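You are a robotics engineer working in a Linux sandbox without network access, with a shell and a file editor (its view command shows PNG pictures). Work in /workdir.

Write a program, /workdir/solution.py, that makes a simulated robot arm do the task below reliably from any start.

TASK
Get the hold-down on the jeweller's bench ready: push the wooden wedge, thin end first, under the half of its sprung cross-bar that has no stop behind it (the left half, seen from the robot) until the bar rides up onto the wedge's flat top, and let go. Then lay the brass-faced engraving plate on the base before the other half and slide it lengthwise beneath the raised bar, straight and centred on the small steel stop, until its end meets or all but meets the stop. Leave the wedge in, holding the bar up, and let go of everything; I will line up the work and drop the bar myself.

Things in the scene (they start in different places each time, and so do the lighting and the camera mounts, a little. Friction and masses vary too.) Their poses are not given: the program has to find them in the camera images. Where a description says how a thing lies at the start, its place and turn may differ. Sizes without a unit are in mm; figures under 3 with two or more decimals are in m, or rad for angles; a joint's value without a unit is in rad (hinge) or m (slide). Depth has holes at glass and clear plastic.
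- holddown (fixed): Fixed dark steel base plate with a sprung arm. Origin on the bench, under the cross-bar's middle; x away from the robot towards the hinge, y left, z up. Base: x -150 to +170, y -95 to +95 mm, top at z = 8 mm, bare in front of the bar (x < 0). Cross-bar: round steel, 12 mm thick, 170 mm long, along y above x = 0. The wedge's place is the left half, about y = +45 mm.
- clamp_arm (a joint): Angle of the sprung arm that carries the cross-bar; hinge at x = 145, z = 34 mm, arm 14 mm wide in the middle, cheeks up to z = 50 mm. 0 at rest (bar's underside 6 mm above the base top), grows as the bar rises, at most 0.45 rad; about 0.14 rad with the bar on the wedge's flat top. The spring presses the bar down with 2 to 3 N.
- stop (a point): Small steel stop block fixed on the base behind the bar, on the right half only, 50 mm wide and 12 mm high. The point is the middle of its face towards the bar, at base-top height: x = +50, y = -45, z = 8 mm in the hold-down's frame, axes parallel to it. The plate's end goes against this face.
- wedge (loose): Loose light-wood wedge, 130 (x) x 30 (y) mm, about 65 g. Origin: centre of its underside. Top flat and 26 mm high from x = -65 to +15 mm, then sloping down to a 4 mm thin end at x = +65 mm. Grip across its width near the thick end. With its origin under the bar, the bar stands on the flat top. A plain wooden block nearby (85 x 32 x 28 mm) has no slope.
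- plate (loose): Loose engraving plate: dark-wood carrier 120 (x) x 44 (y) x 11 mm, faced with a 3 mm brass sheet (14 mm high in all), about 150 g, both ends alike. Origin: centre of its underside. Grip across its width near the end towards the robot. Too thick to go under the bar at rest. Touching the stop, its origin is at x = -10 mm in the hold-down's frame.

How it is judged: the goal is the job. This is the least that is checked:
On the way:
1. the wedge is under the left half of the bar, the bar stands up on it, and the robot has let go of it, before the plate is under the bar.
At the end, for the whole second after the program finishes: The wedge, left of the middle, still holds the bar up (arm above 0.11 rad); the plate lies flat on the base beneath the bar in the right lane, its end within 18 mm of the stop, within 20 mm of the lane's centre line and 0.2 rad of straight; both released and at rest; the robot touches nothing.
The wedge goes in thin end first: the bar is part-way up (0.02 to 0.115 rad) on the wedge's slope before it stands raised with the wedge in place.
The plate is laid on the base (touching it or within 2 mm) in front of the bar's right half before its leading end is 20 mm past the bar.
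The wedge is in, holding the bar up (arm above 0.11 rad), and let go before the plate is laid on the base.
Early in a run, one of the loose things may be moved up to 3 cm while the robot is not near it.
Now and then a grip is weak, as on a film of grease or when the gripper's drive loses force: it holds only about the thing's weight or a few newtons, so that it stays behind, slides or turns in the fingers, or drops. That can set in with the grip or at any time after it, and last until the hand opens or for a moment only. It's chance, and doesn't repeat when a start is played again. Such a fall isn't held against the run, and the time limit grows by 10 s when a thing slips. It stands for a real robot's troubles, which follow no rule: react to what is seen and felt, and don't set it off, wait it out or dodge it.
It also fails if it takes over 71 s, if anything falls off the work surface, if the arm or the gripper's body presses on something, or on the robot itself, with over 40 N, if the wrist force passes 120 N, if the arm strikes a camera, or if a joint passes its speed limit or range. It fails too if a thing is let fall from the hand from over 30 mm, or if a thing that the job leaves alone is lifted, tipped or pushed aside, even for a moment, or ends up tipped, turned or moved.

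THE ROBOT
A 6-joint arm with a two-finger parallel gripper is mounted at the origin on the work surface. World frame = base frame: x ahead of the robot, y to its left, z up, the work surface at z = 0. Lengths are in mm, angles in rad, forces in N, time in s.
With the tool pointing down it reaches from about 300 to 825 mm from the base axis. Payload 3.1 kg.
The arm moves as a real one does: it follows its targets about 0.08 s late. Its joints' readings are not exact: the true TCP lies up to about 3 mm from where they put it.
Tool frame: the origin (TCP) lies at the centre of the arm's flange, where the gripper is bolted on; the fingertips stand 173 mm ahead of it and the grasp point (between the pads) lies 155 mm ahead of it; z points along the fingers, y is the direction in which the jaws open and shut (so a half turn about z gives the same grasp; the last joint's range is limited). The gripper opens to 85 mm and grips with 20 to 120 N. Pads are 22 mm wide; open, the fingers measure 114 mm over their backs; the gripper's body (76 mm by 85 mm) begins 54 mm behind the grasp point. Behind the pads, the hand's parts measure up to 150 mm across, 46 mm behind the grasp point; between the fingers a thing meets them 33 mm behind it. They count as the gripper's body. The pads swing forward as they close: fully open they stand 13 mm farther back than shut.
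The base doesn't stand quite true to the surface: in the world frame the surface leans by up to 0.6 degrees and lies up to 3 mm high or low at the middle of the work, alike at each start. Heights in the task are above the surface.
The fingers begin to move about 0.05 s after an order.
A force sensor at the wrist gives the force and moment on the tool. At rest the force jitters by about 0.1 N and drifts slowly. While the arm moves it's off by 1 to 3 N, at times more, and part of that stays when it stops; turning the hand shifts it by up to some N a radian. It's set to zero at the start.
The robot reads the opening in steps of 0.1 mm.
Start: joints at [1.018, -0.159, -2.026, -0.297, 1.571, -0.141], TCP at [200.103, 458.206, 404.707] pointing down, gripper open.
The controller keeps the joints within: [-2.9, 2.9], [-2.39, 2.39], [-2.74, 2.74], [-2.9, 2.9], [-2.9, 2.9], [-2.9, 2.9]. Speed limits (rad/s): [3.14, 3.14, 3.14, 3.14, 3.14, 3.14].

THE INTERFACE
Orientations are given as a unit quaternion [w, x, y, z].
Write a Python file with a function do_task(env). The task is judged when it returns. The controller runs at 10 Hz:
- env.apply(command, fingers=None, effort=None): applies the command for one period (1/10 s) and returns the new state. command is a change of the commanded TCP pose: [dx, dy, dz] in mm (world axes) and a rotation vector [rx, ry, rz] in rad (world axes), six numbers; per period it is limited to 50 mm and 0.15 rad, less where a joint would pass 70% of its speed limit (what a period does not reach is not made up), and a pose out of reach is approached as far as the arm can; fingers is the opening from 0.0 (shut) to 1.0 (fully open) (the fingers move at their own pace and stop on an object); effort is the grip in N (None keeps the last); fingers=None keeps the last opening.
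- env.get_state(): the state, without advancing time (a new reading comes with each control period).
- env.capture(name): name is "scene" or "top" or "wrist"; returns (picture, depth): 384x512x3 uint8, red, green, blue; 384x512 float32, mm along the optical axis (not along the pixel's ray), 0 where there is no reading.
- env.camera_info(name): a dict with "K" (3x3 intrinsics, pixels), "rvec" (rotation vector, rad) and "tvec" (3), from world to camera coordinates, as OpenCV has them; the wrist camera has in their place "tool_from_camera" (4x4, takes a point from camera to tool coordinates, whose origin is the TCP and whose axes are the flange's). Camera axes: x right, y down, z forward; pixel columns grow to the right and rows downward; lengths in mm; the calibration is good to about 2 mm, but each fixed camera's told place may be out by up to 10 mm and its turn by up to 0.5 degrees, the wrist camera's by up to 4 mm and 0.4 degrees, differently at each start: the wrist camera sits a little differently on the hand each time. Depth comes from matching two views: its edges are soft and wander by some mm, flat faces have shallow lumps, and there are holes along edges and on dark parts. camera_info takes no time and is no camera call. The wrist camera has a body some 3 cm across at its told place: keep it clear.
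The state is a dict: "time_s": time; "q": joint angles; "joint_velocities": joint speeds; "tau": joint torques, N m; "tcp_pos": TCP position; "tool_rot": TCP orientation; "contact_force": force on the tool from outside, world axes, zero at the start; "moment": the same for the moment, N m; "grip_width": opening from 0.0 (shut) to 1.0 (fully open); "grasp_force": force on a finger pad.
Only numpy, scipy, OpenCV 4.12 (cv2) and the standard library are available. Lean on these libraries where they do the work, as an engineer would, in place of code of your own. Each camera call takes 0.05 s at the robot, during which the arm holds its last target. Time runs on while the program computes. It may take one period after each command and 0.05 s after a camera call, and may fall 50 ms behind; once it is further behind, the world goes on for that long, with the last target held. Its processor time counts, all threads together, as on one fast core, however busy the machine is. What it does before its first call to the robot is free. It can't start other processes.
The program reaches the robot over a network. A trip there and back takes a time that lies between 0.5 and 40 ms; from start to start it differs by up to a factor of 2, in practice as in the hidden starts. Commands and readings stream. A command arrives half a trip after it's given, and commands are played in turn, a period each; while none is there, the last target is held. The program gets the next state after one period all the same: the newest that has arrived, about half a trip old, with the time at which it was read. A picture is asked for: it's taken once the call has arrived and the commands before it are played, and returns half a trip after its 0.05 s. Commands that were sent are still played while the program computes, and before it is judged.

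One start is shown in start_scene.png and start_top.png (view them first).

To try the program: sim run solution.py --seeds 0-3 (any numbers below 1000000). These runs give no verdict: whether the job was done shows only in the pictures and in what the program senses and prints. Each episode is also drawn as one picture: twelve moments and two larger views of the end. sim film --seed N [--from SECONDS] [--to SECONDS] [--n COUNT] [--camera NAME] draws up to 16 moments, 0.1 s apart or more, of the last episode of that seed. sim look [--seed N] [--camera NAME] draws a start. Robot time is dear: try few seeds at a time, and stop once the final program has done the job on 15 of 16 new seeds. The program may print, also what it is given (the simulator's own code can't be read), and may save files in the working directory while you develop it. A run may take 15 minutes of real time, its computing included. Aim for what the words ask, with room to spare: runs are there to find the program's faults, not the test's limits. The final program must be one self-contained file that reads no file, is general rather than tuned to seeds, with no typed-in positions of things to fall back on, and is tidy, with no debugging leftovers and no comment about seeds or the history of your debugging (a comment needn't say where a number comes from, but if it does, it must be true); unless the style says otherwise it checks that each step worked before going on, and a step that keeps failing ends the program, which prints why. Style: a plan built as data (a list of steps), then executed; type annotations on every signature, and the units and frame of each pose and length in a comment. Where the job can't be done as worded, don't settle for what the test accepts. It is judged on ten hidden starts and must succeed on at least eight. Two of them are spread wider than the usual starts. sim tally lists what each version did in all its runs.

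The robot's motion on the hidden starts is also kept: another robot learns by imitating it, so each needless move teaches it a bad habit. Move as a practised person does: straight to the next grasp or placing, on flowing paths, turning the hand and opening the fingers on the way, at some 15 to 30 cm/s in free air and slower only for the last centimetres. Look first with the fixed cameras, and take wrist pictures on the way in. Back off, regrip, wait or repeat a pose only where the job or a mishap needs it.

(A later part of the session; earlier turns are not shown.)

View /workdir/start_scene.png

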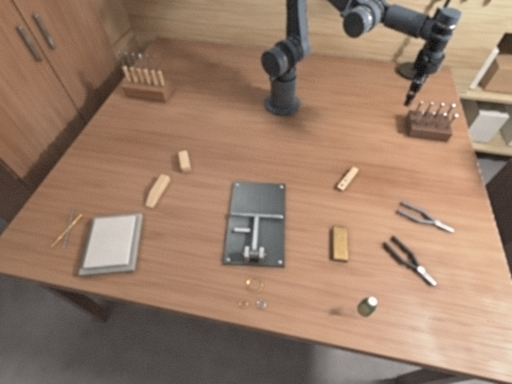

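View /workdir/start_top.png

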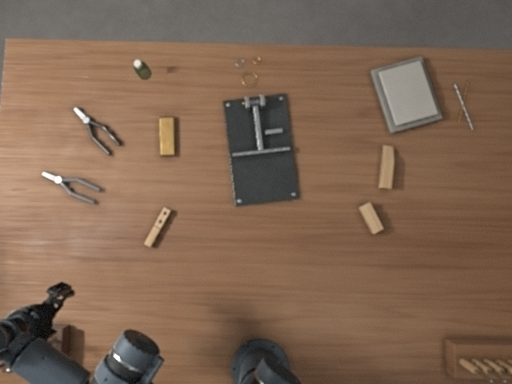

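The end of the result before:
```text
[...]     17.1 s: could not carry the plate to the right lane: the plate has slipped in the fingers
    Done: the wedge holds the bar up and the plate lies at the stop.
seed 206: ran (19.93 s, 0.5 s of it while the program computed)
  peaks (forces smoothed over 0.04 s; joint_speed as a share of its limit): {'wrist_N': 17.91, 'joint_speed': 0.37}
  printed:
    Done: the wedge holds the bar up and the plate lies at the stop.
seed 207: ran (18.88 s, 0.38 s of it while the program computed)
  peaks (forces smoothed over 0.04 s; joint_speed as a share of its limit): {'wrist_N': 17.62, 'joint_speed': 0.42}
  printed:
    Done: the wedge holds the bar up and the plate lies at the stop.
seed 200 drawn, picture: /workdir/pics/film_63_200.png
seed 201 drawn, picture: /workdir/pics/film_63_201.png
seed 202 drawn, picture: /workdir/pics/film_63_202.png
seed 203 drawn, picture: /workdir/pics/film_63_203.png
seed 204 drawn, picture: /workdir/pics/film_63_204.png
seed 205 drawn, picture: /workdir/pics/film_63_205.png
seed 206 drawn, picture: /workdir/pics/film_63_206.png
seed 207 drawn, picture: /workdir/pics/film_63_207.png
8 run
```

```bash
cd /workdir; grep -o "^def [a-z_]*\|^class [A-Za-z]*" solution.py | sort | uniq -d; wc solution.py; sim run solution.py --seeds 208-215; sim film --seed 204 --from 6.0 --to 7.6 --n 8 --camera wrist; sim film --seed 205 --from 16.0 --to 18.2 --n 12 --camera wrist
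```

```text
 1091  6959 54684 solution.py
seed 208: ran (21.01 s, 0.32 s of it while the program computed)
  peaks (forces smoothed over 0.04 s; joint_speed as a share of its limit): {'wrist_N': 18.84, 'joint_speed': 0.39}
  printed:
    Done: the wedge holds the bar up and the plate lies at the stop.
seed 209: ran (19.08 s, 0.37 s of it while the program computed)
  peaks (forces smoothed over 0.04 s; joint_speed as a share of its limit): {'wrist_N': 29.21, 'joint_speed': 0.4}
  printed:
    Done: the wedge holds the bar up and the plate lies at the stop.
seed 210: ran (23.45 s, 0.28 s of it while the program computed)
  peaks (forces smoothed over 0.04 s; joint_speed as a share of its limit): {'wrist_N': 19.67, 'joint_speed': 0.42}
  printed:
    7.6 s: could not lay the wedge before the bar: the wedge has slipped in the fingers
    Done: the wedge holds the bar up and the plate lies at the stop.
seed 211: ran (19.37 s, 0.38 s of it while the program computed)
  peaks (forces smoothed over 0.04 s; joint_speed as a share of its limit): {'wrist_N': 11.98, 'joint_speed': 0.48}
  printed:
    Done: the wedge holds the bar up and the plate lies at the stop.
seed 212: ran (20.52 s, 0.32 s of it while the program computed)
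  peaks (forces smoothed over 0.04 s; joint_speed as a share of its limit): {'wrist_N': 18.5, 'joint_speed': 0.3}
  printed:
    Done: the wedge holds the bar up and the plate lies at the stop.
seed 213: ran (20.31 s, 0.43 s of it while the program computed)
  peaks (forces smoothed over 0.04 s; joint_speed as a share of its limit): {'wrist_N': 22.79, 'joint_speed': 0.39}
  printed:
    Done: the wedge holds the bar up and the plate lies at the stop.
seed 214: ran (21.18 s, 0.25 s of it while the program computed)
  peaks (forces smoothed over 0.04 s; joint_speed as a share of its limit): {'wrist_N': 17.33, 'joint_speed': 0.36}
  printed:
    Done: the wedge holds the bar up and the plate lies at the stop.
seed 215: ran (19.12 s, 0.3 s of it while the program computed)
  peaks (forces smoothed over 0.04 s; joint_speed as a share of its limit): {'wrist_N': 19.0, 'joint_speed': 0.48}
  printed:
    Done: the wedge holds the bar up and the plate lies at the stop.
seed 208 drawn, picture: /workdir/pics/film_71_208.png
seed 209 drawn, picture: /workdir/pics/film_71_209.png
seed 210 drawn, picture: /workdir/pics/film_71_210.png
seed 211 drawn, picture: /workdir/pics/film_71_211.png
seed 212 drawn, picture: /workdir/pics/film_71_212.png
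seed 213 drawn, picture: /workdir/pics/film_71_213.png
seed 214 drawn, picture: /workdir/pics/film_71_214.png
seed 215 drawn, picture: /workdir/pics/film_71_215.png
8 run
picture: /workdir/pics/part_2_204.png
picture: /workdir/pics/part_3_205.png
```

```bash
cd /workdir; python3 - <<'E'
import cv2,glob,numpy as np
E=[];D=[]
for s in range(200,216):
    im=cv2.imread(glob.glob(f'pics/film_*_{s}.png')[0])
    e=cv2.resize(im[675:1125,0:600],(480,360));cv2.putText(e,str(s),(400,30),0,.9,(0,255,0),2);E.append(e)
    a=im[0:225,0:300].astype(int);b=im[450:675,900:1200].astype(int)
    d=np.clip(128+(b-a)*1.5,0,255).astype(np.uint8)[40:];d=cv2.resize(d,None,fx=1.6,fy=1.6);cv2.putText(d,str(s),(400,280),0,.8,(0,255,0),2);D.append(d)
for n,L in(('ends',E),('diffs',D)):cv2.imwrite(f'pics/{n}.png',np.vstack([np.hstack(L[i:i+4]) for i in range(0,16,4)]))
E
```

View /workdir/pics/ends.png

View /workdir/pics/diffs.png

View /workdir/pics/part_2_204.png

View /workdir/pics/part_3_205.png

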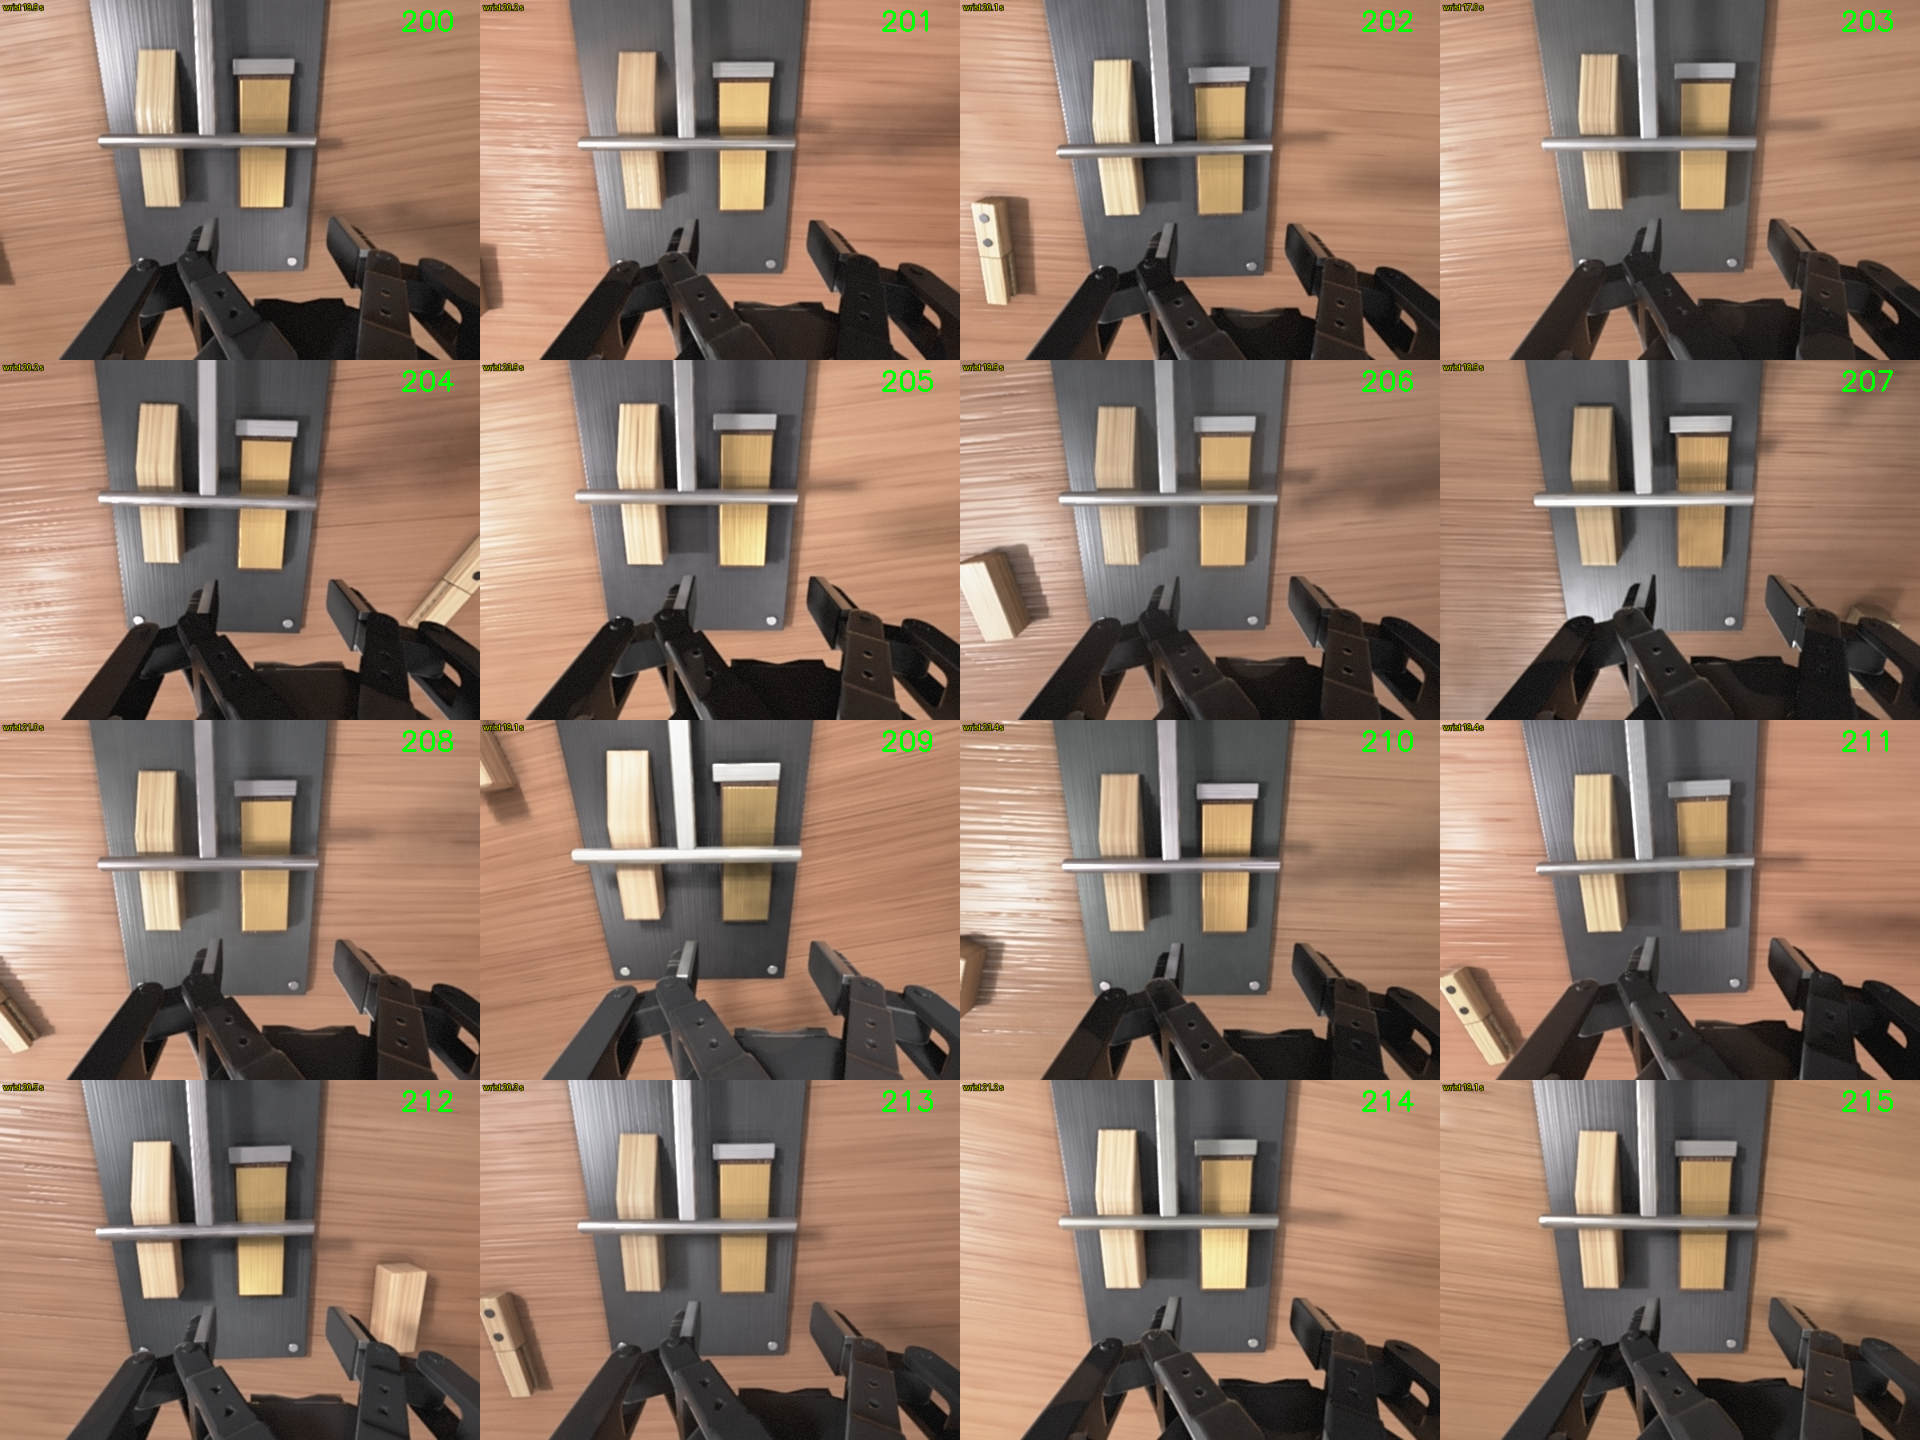

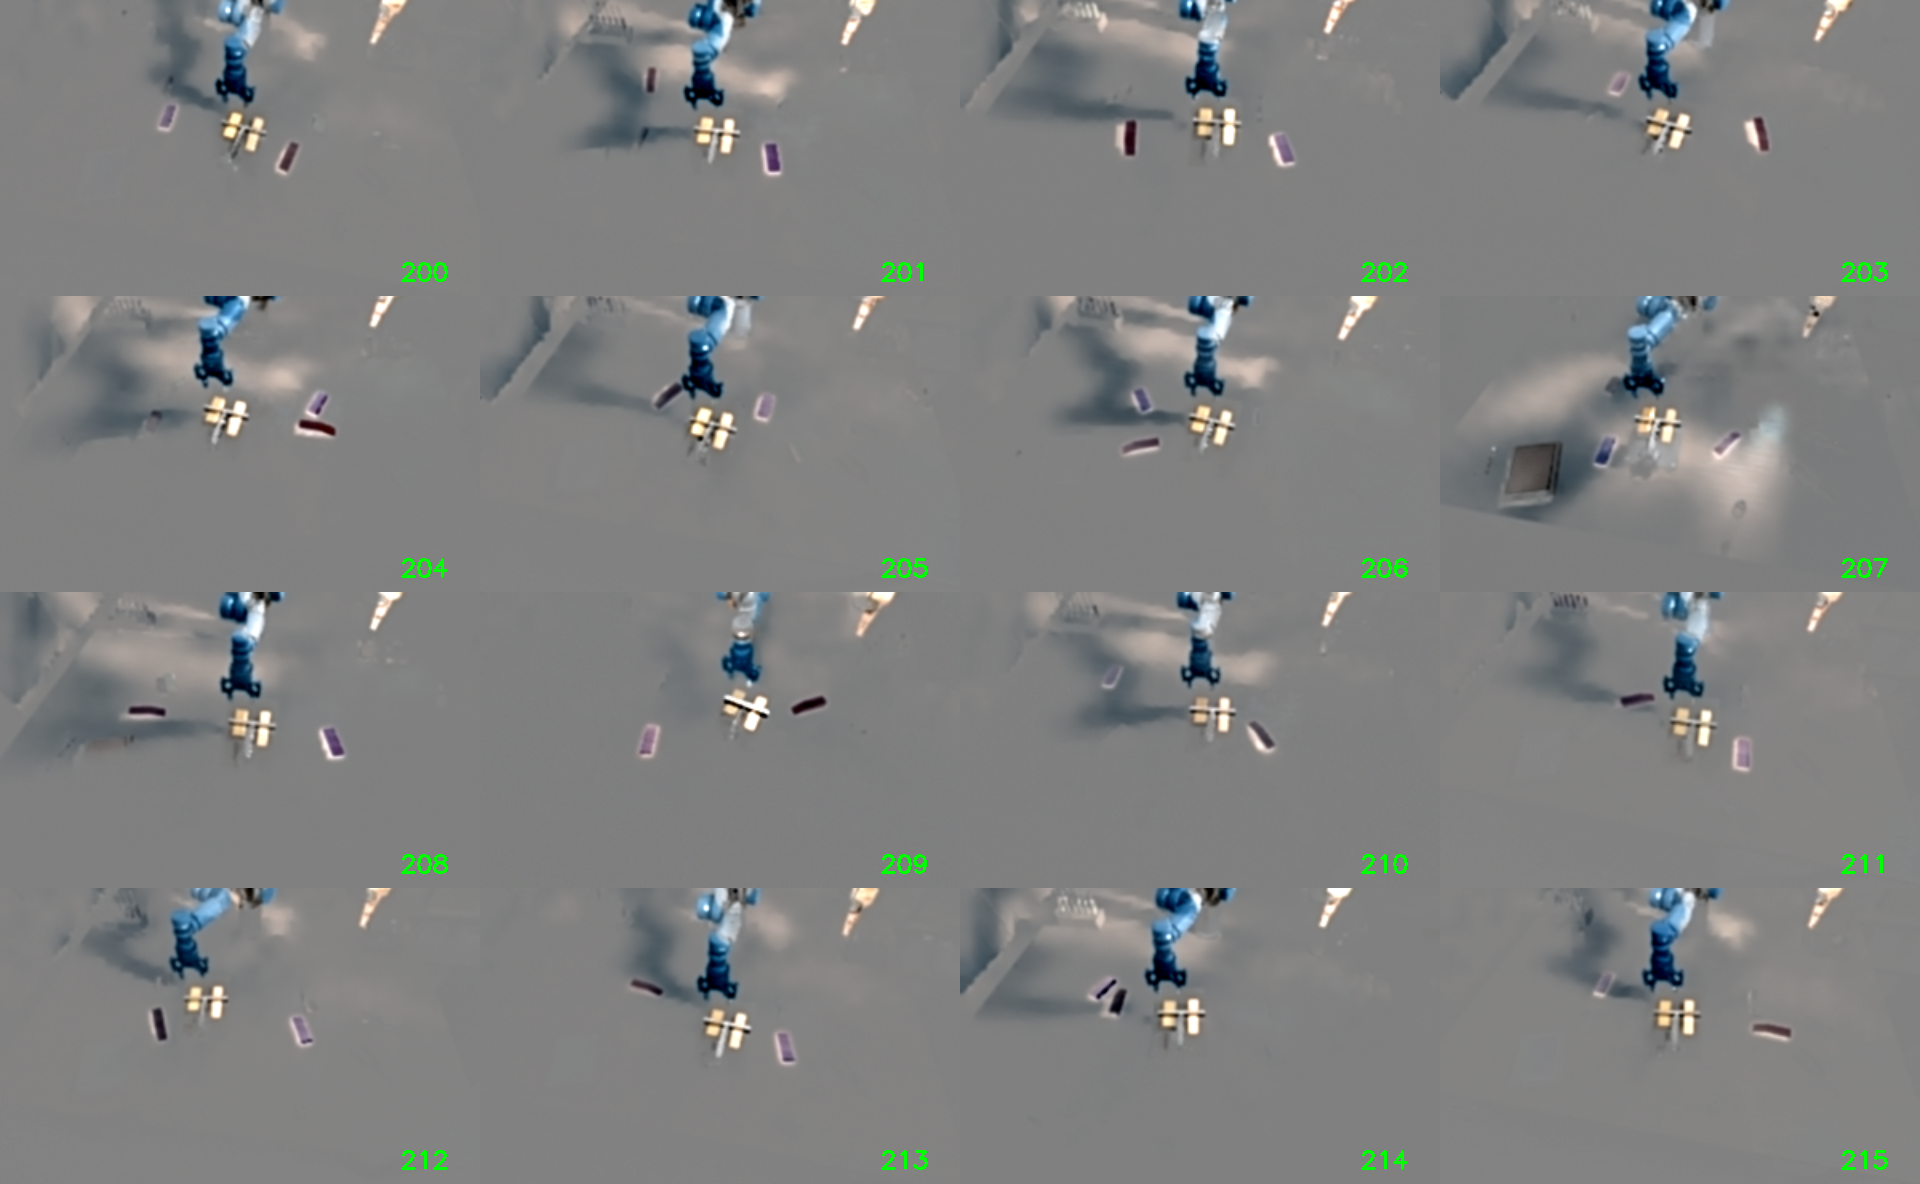

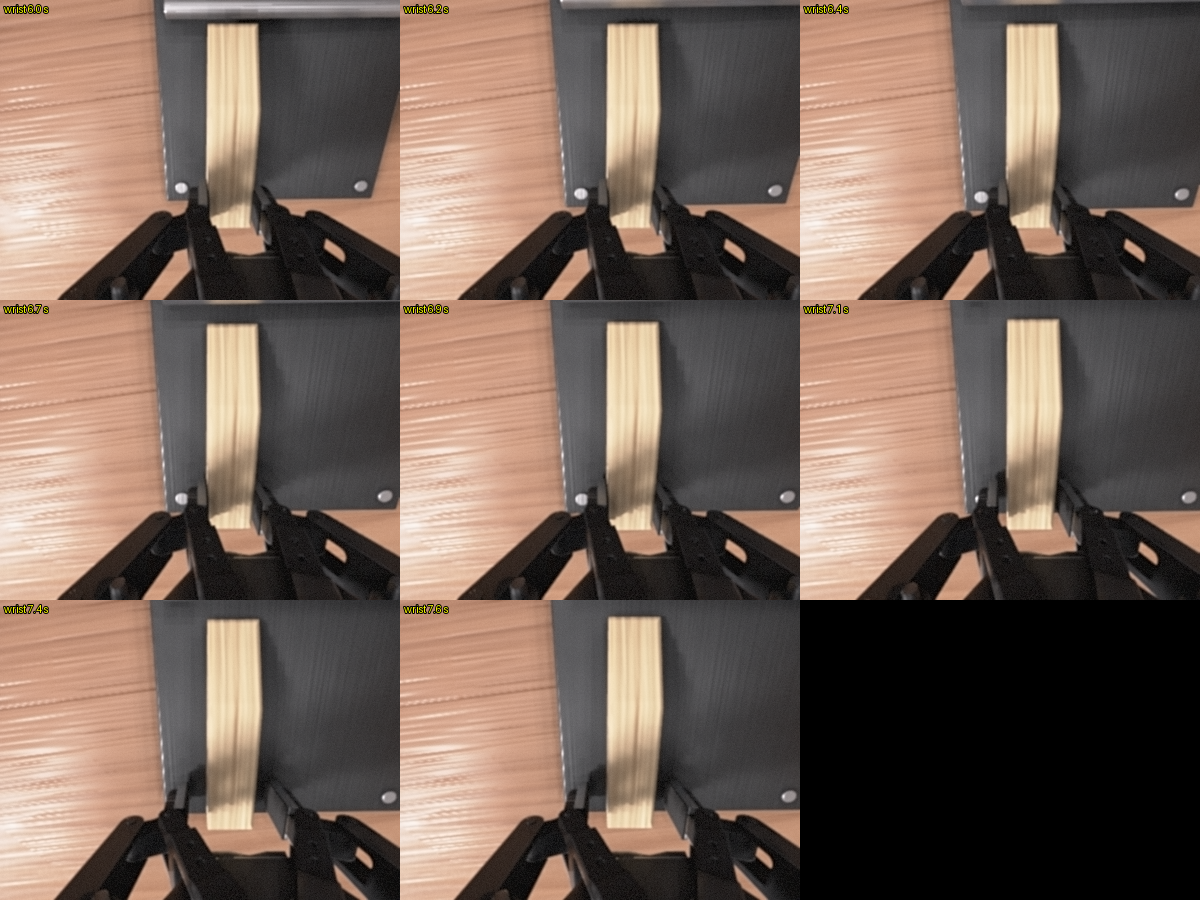

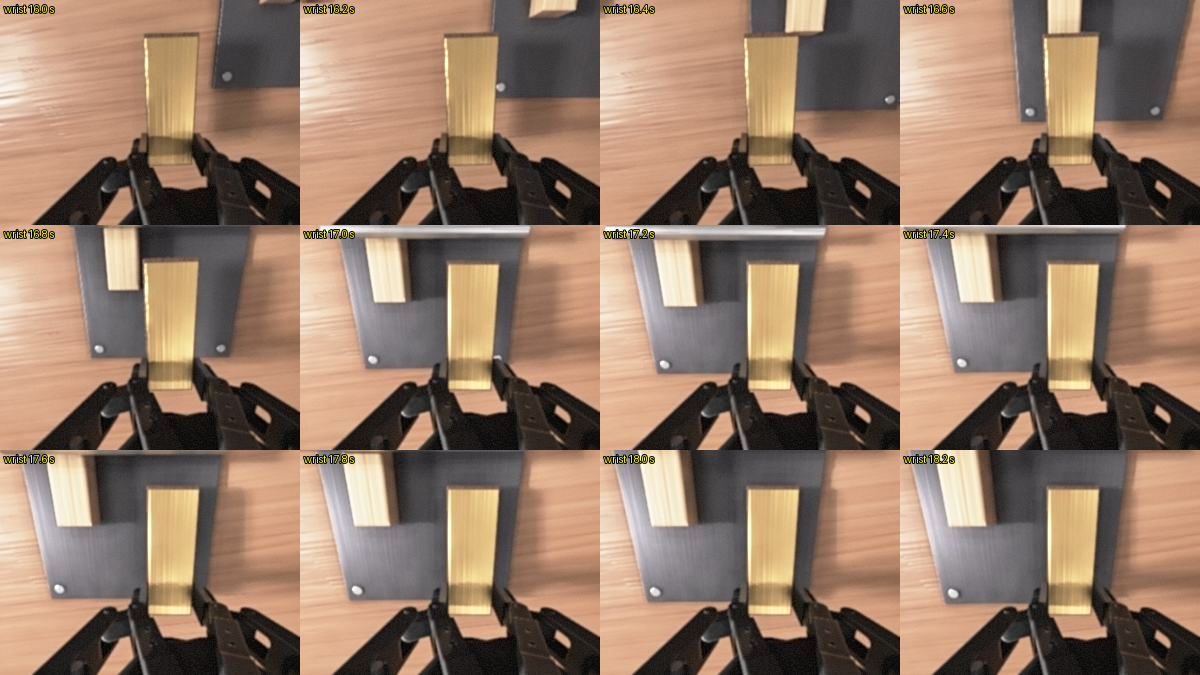

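```bash
cd /workdir && md5sum solution.py && python3 -m py_compile solution.py && grep -nE "^(import|from) |open\(" solution.py; sim tally | tail -60
```

```text
ecf897040e763608ac6ce68d7d252113  solution.py
11:from __future__ import annotations
13:from dataclasses import dataclass, field
14:from typing import Any, Callable, Sequence
16:import cv2
17:import numpy as np
18:from scipy.optimize import least_squares
19:from scipy.spatial.transform import Rotation
20:from scipy.special import expit
21:from scipy.stats import gaussian_kde
versions 1-1: 12 runs
version 2, exp1.py: 1 runs, on seeds 1; peak wrist force 12 N, highest fall 0 mm, largest shift of a thing to be left alone 0 mm
version 3, dev.py: 2 runs, on seeds 0-1; peak wrist force 28 N, highest fall 0 mm, largest shift of a thing to be left alone 0 mm
version 4, dev.py: 6 runs, on seeds 2-7; peak wrist force 36 N, highest fall 0 mm, largest shift of a thing to be left alone 0 mm
version 5, dev.py: 7 runs, on seeds 4,8-13; peak wrist force 25 N, highest fall 0 mm, largest shift of a thing to be left alone 0 mm
version 6, dev.py: 4 runs, on seeds 0-1,3,6; peak wrist force 20 N, highest fall 19 mm, largest shift of a thing to be left alone 0 mm
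version 7, dev.py: 5 runs, on seeds 2,5-7,9; peak wrist force 26 N, highest fall 16 mm, largest shift of a thing to be left alone 0 mm
version 8, dev.py: 4 runs, on seeds 14-17; peak wrist force 48 N, highest fall 29 mm, largest shift of a thing to be left alone 0 mm
version 9, dev.py: 2 runs, on seeds 18-19; peak wrist force 94 N, highest fall 1 mm, largest shift of a thing to be left alone 0 mm
version 10, dev.py: 2 runs, on seeds 3,18; peak wrist force 26 N, highest fall 0 mm, largest shift of a thing to be left alone 0 mm
version 11, dev.py: 8 runs, on seeds 100-107; peak wrist force 67 N, highest fall 0 mm, largest shift of a thing to be left alone 0 mm
version 12, dev.py: 2 runs, on seeds 103,105; peak wrist force 17 N, highest fall 0 mm, largest shift of a thing to be left alone 0 mm
version 13, solution.py as it stands: 16 runs, on seeds 200-215; peak wrist force 29 N, highest fall 0 mm, largest shift of a thing to be left alone 0 mm
```

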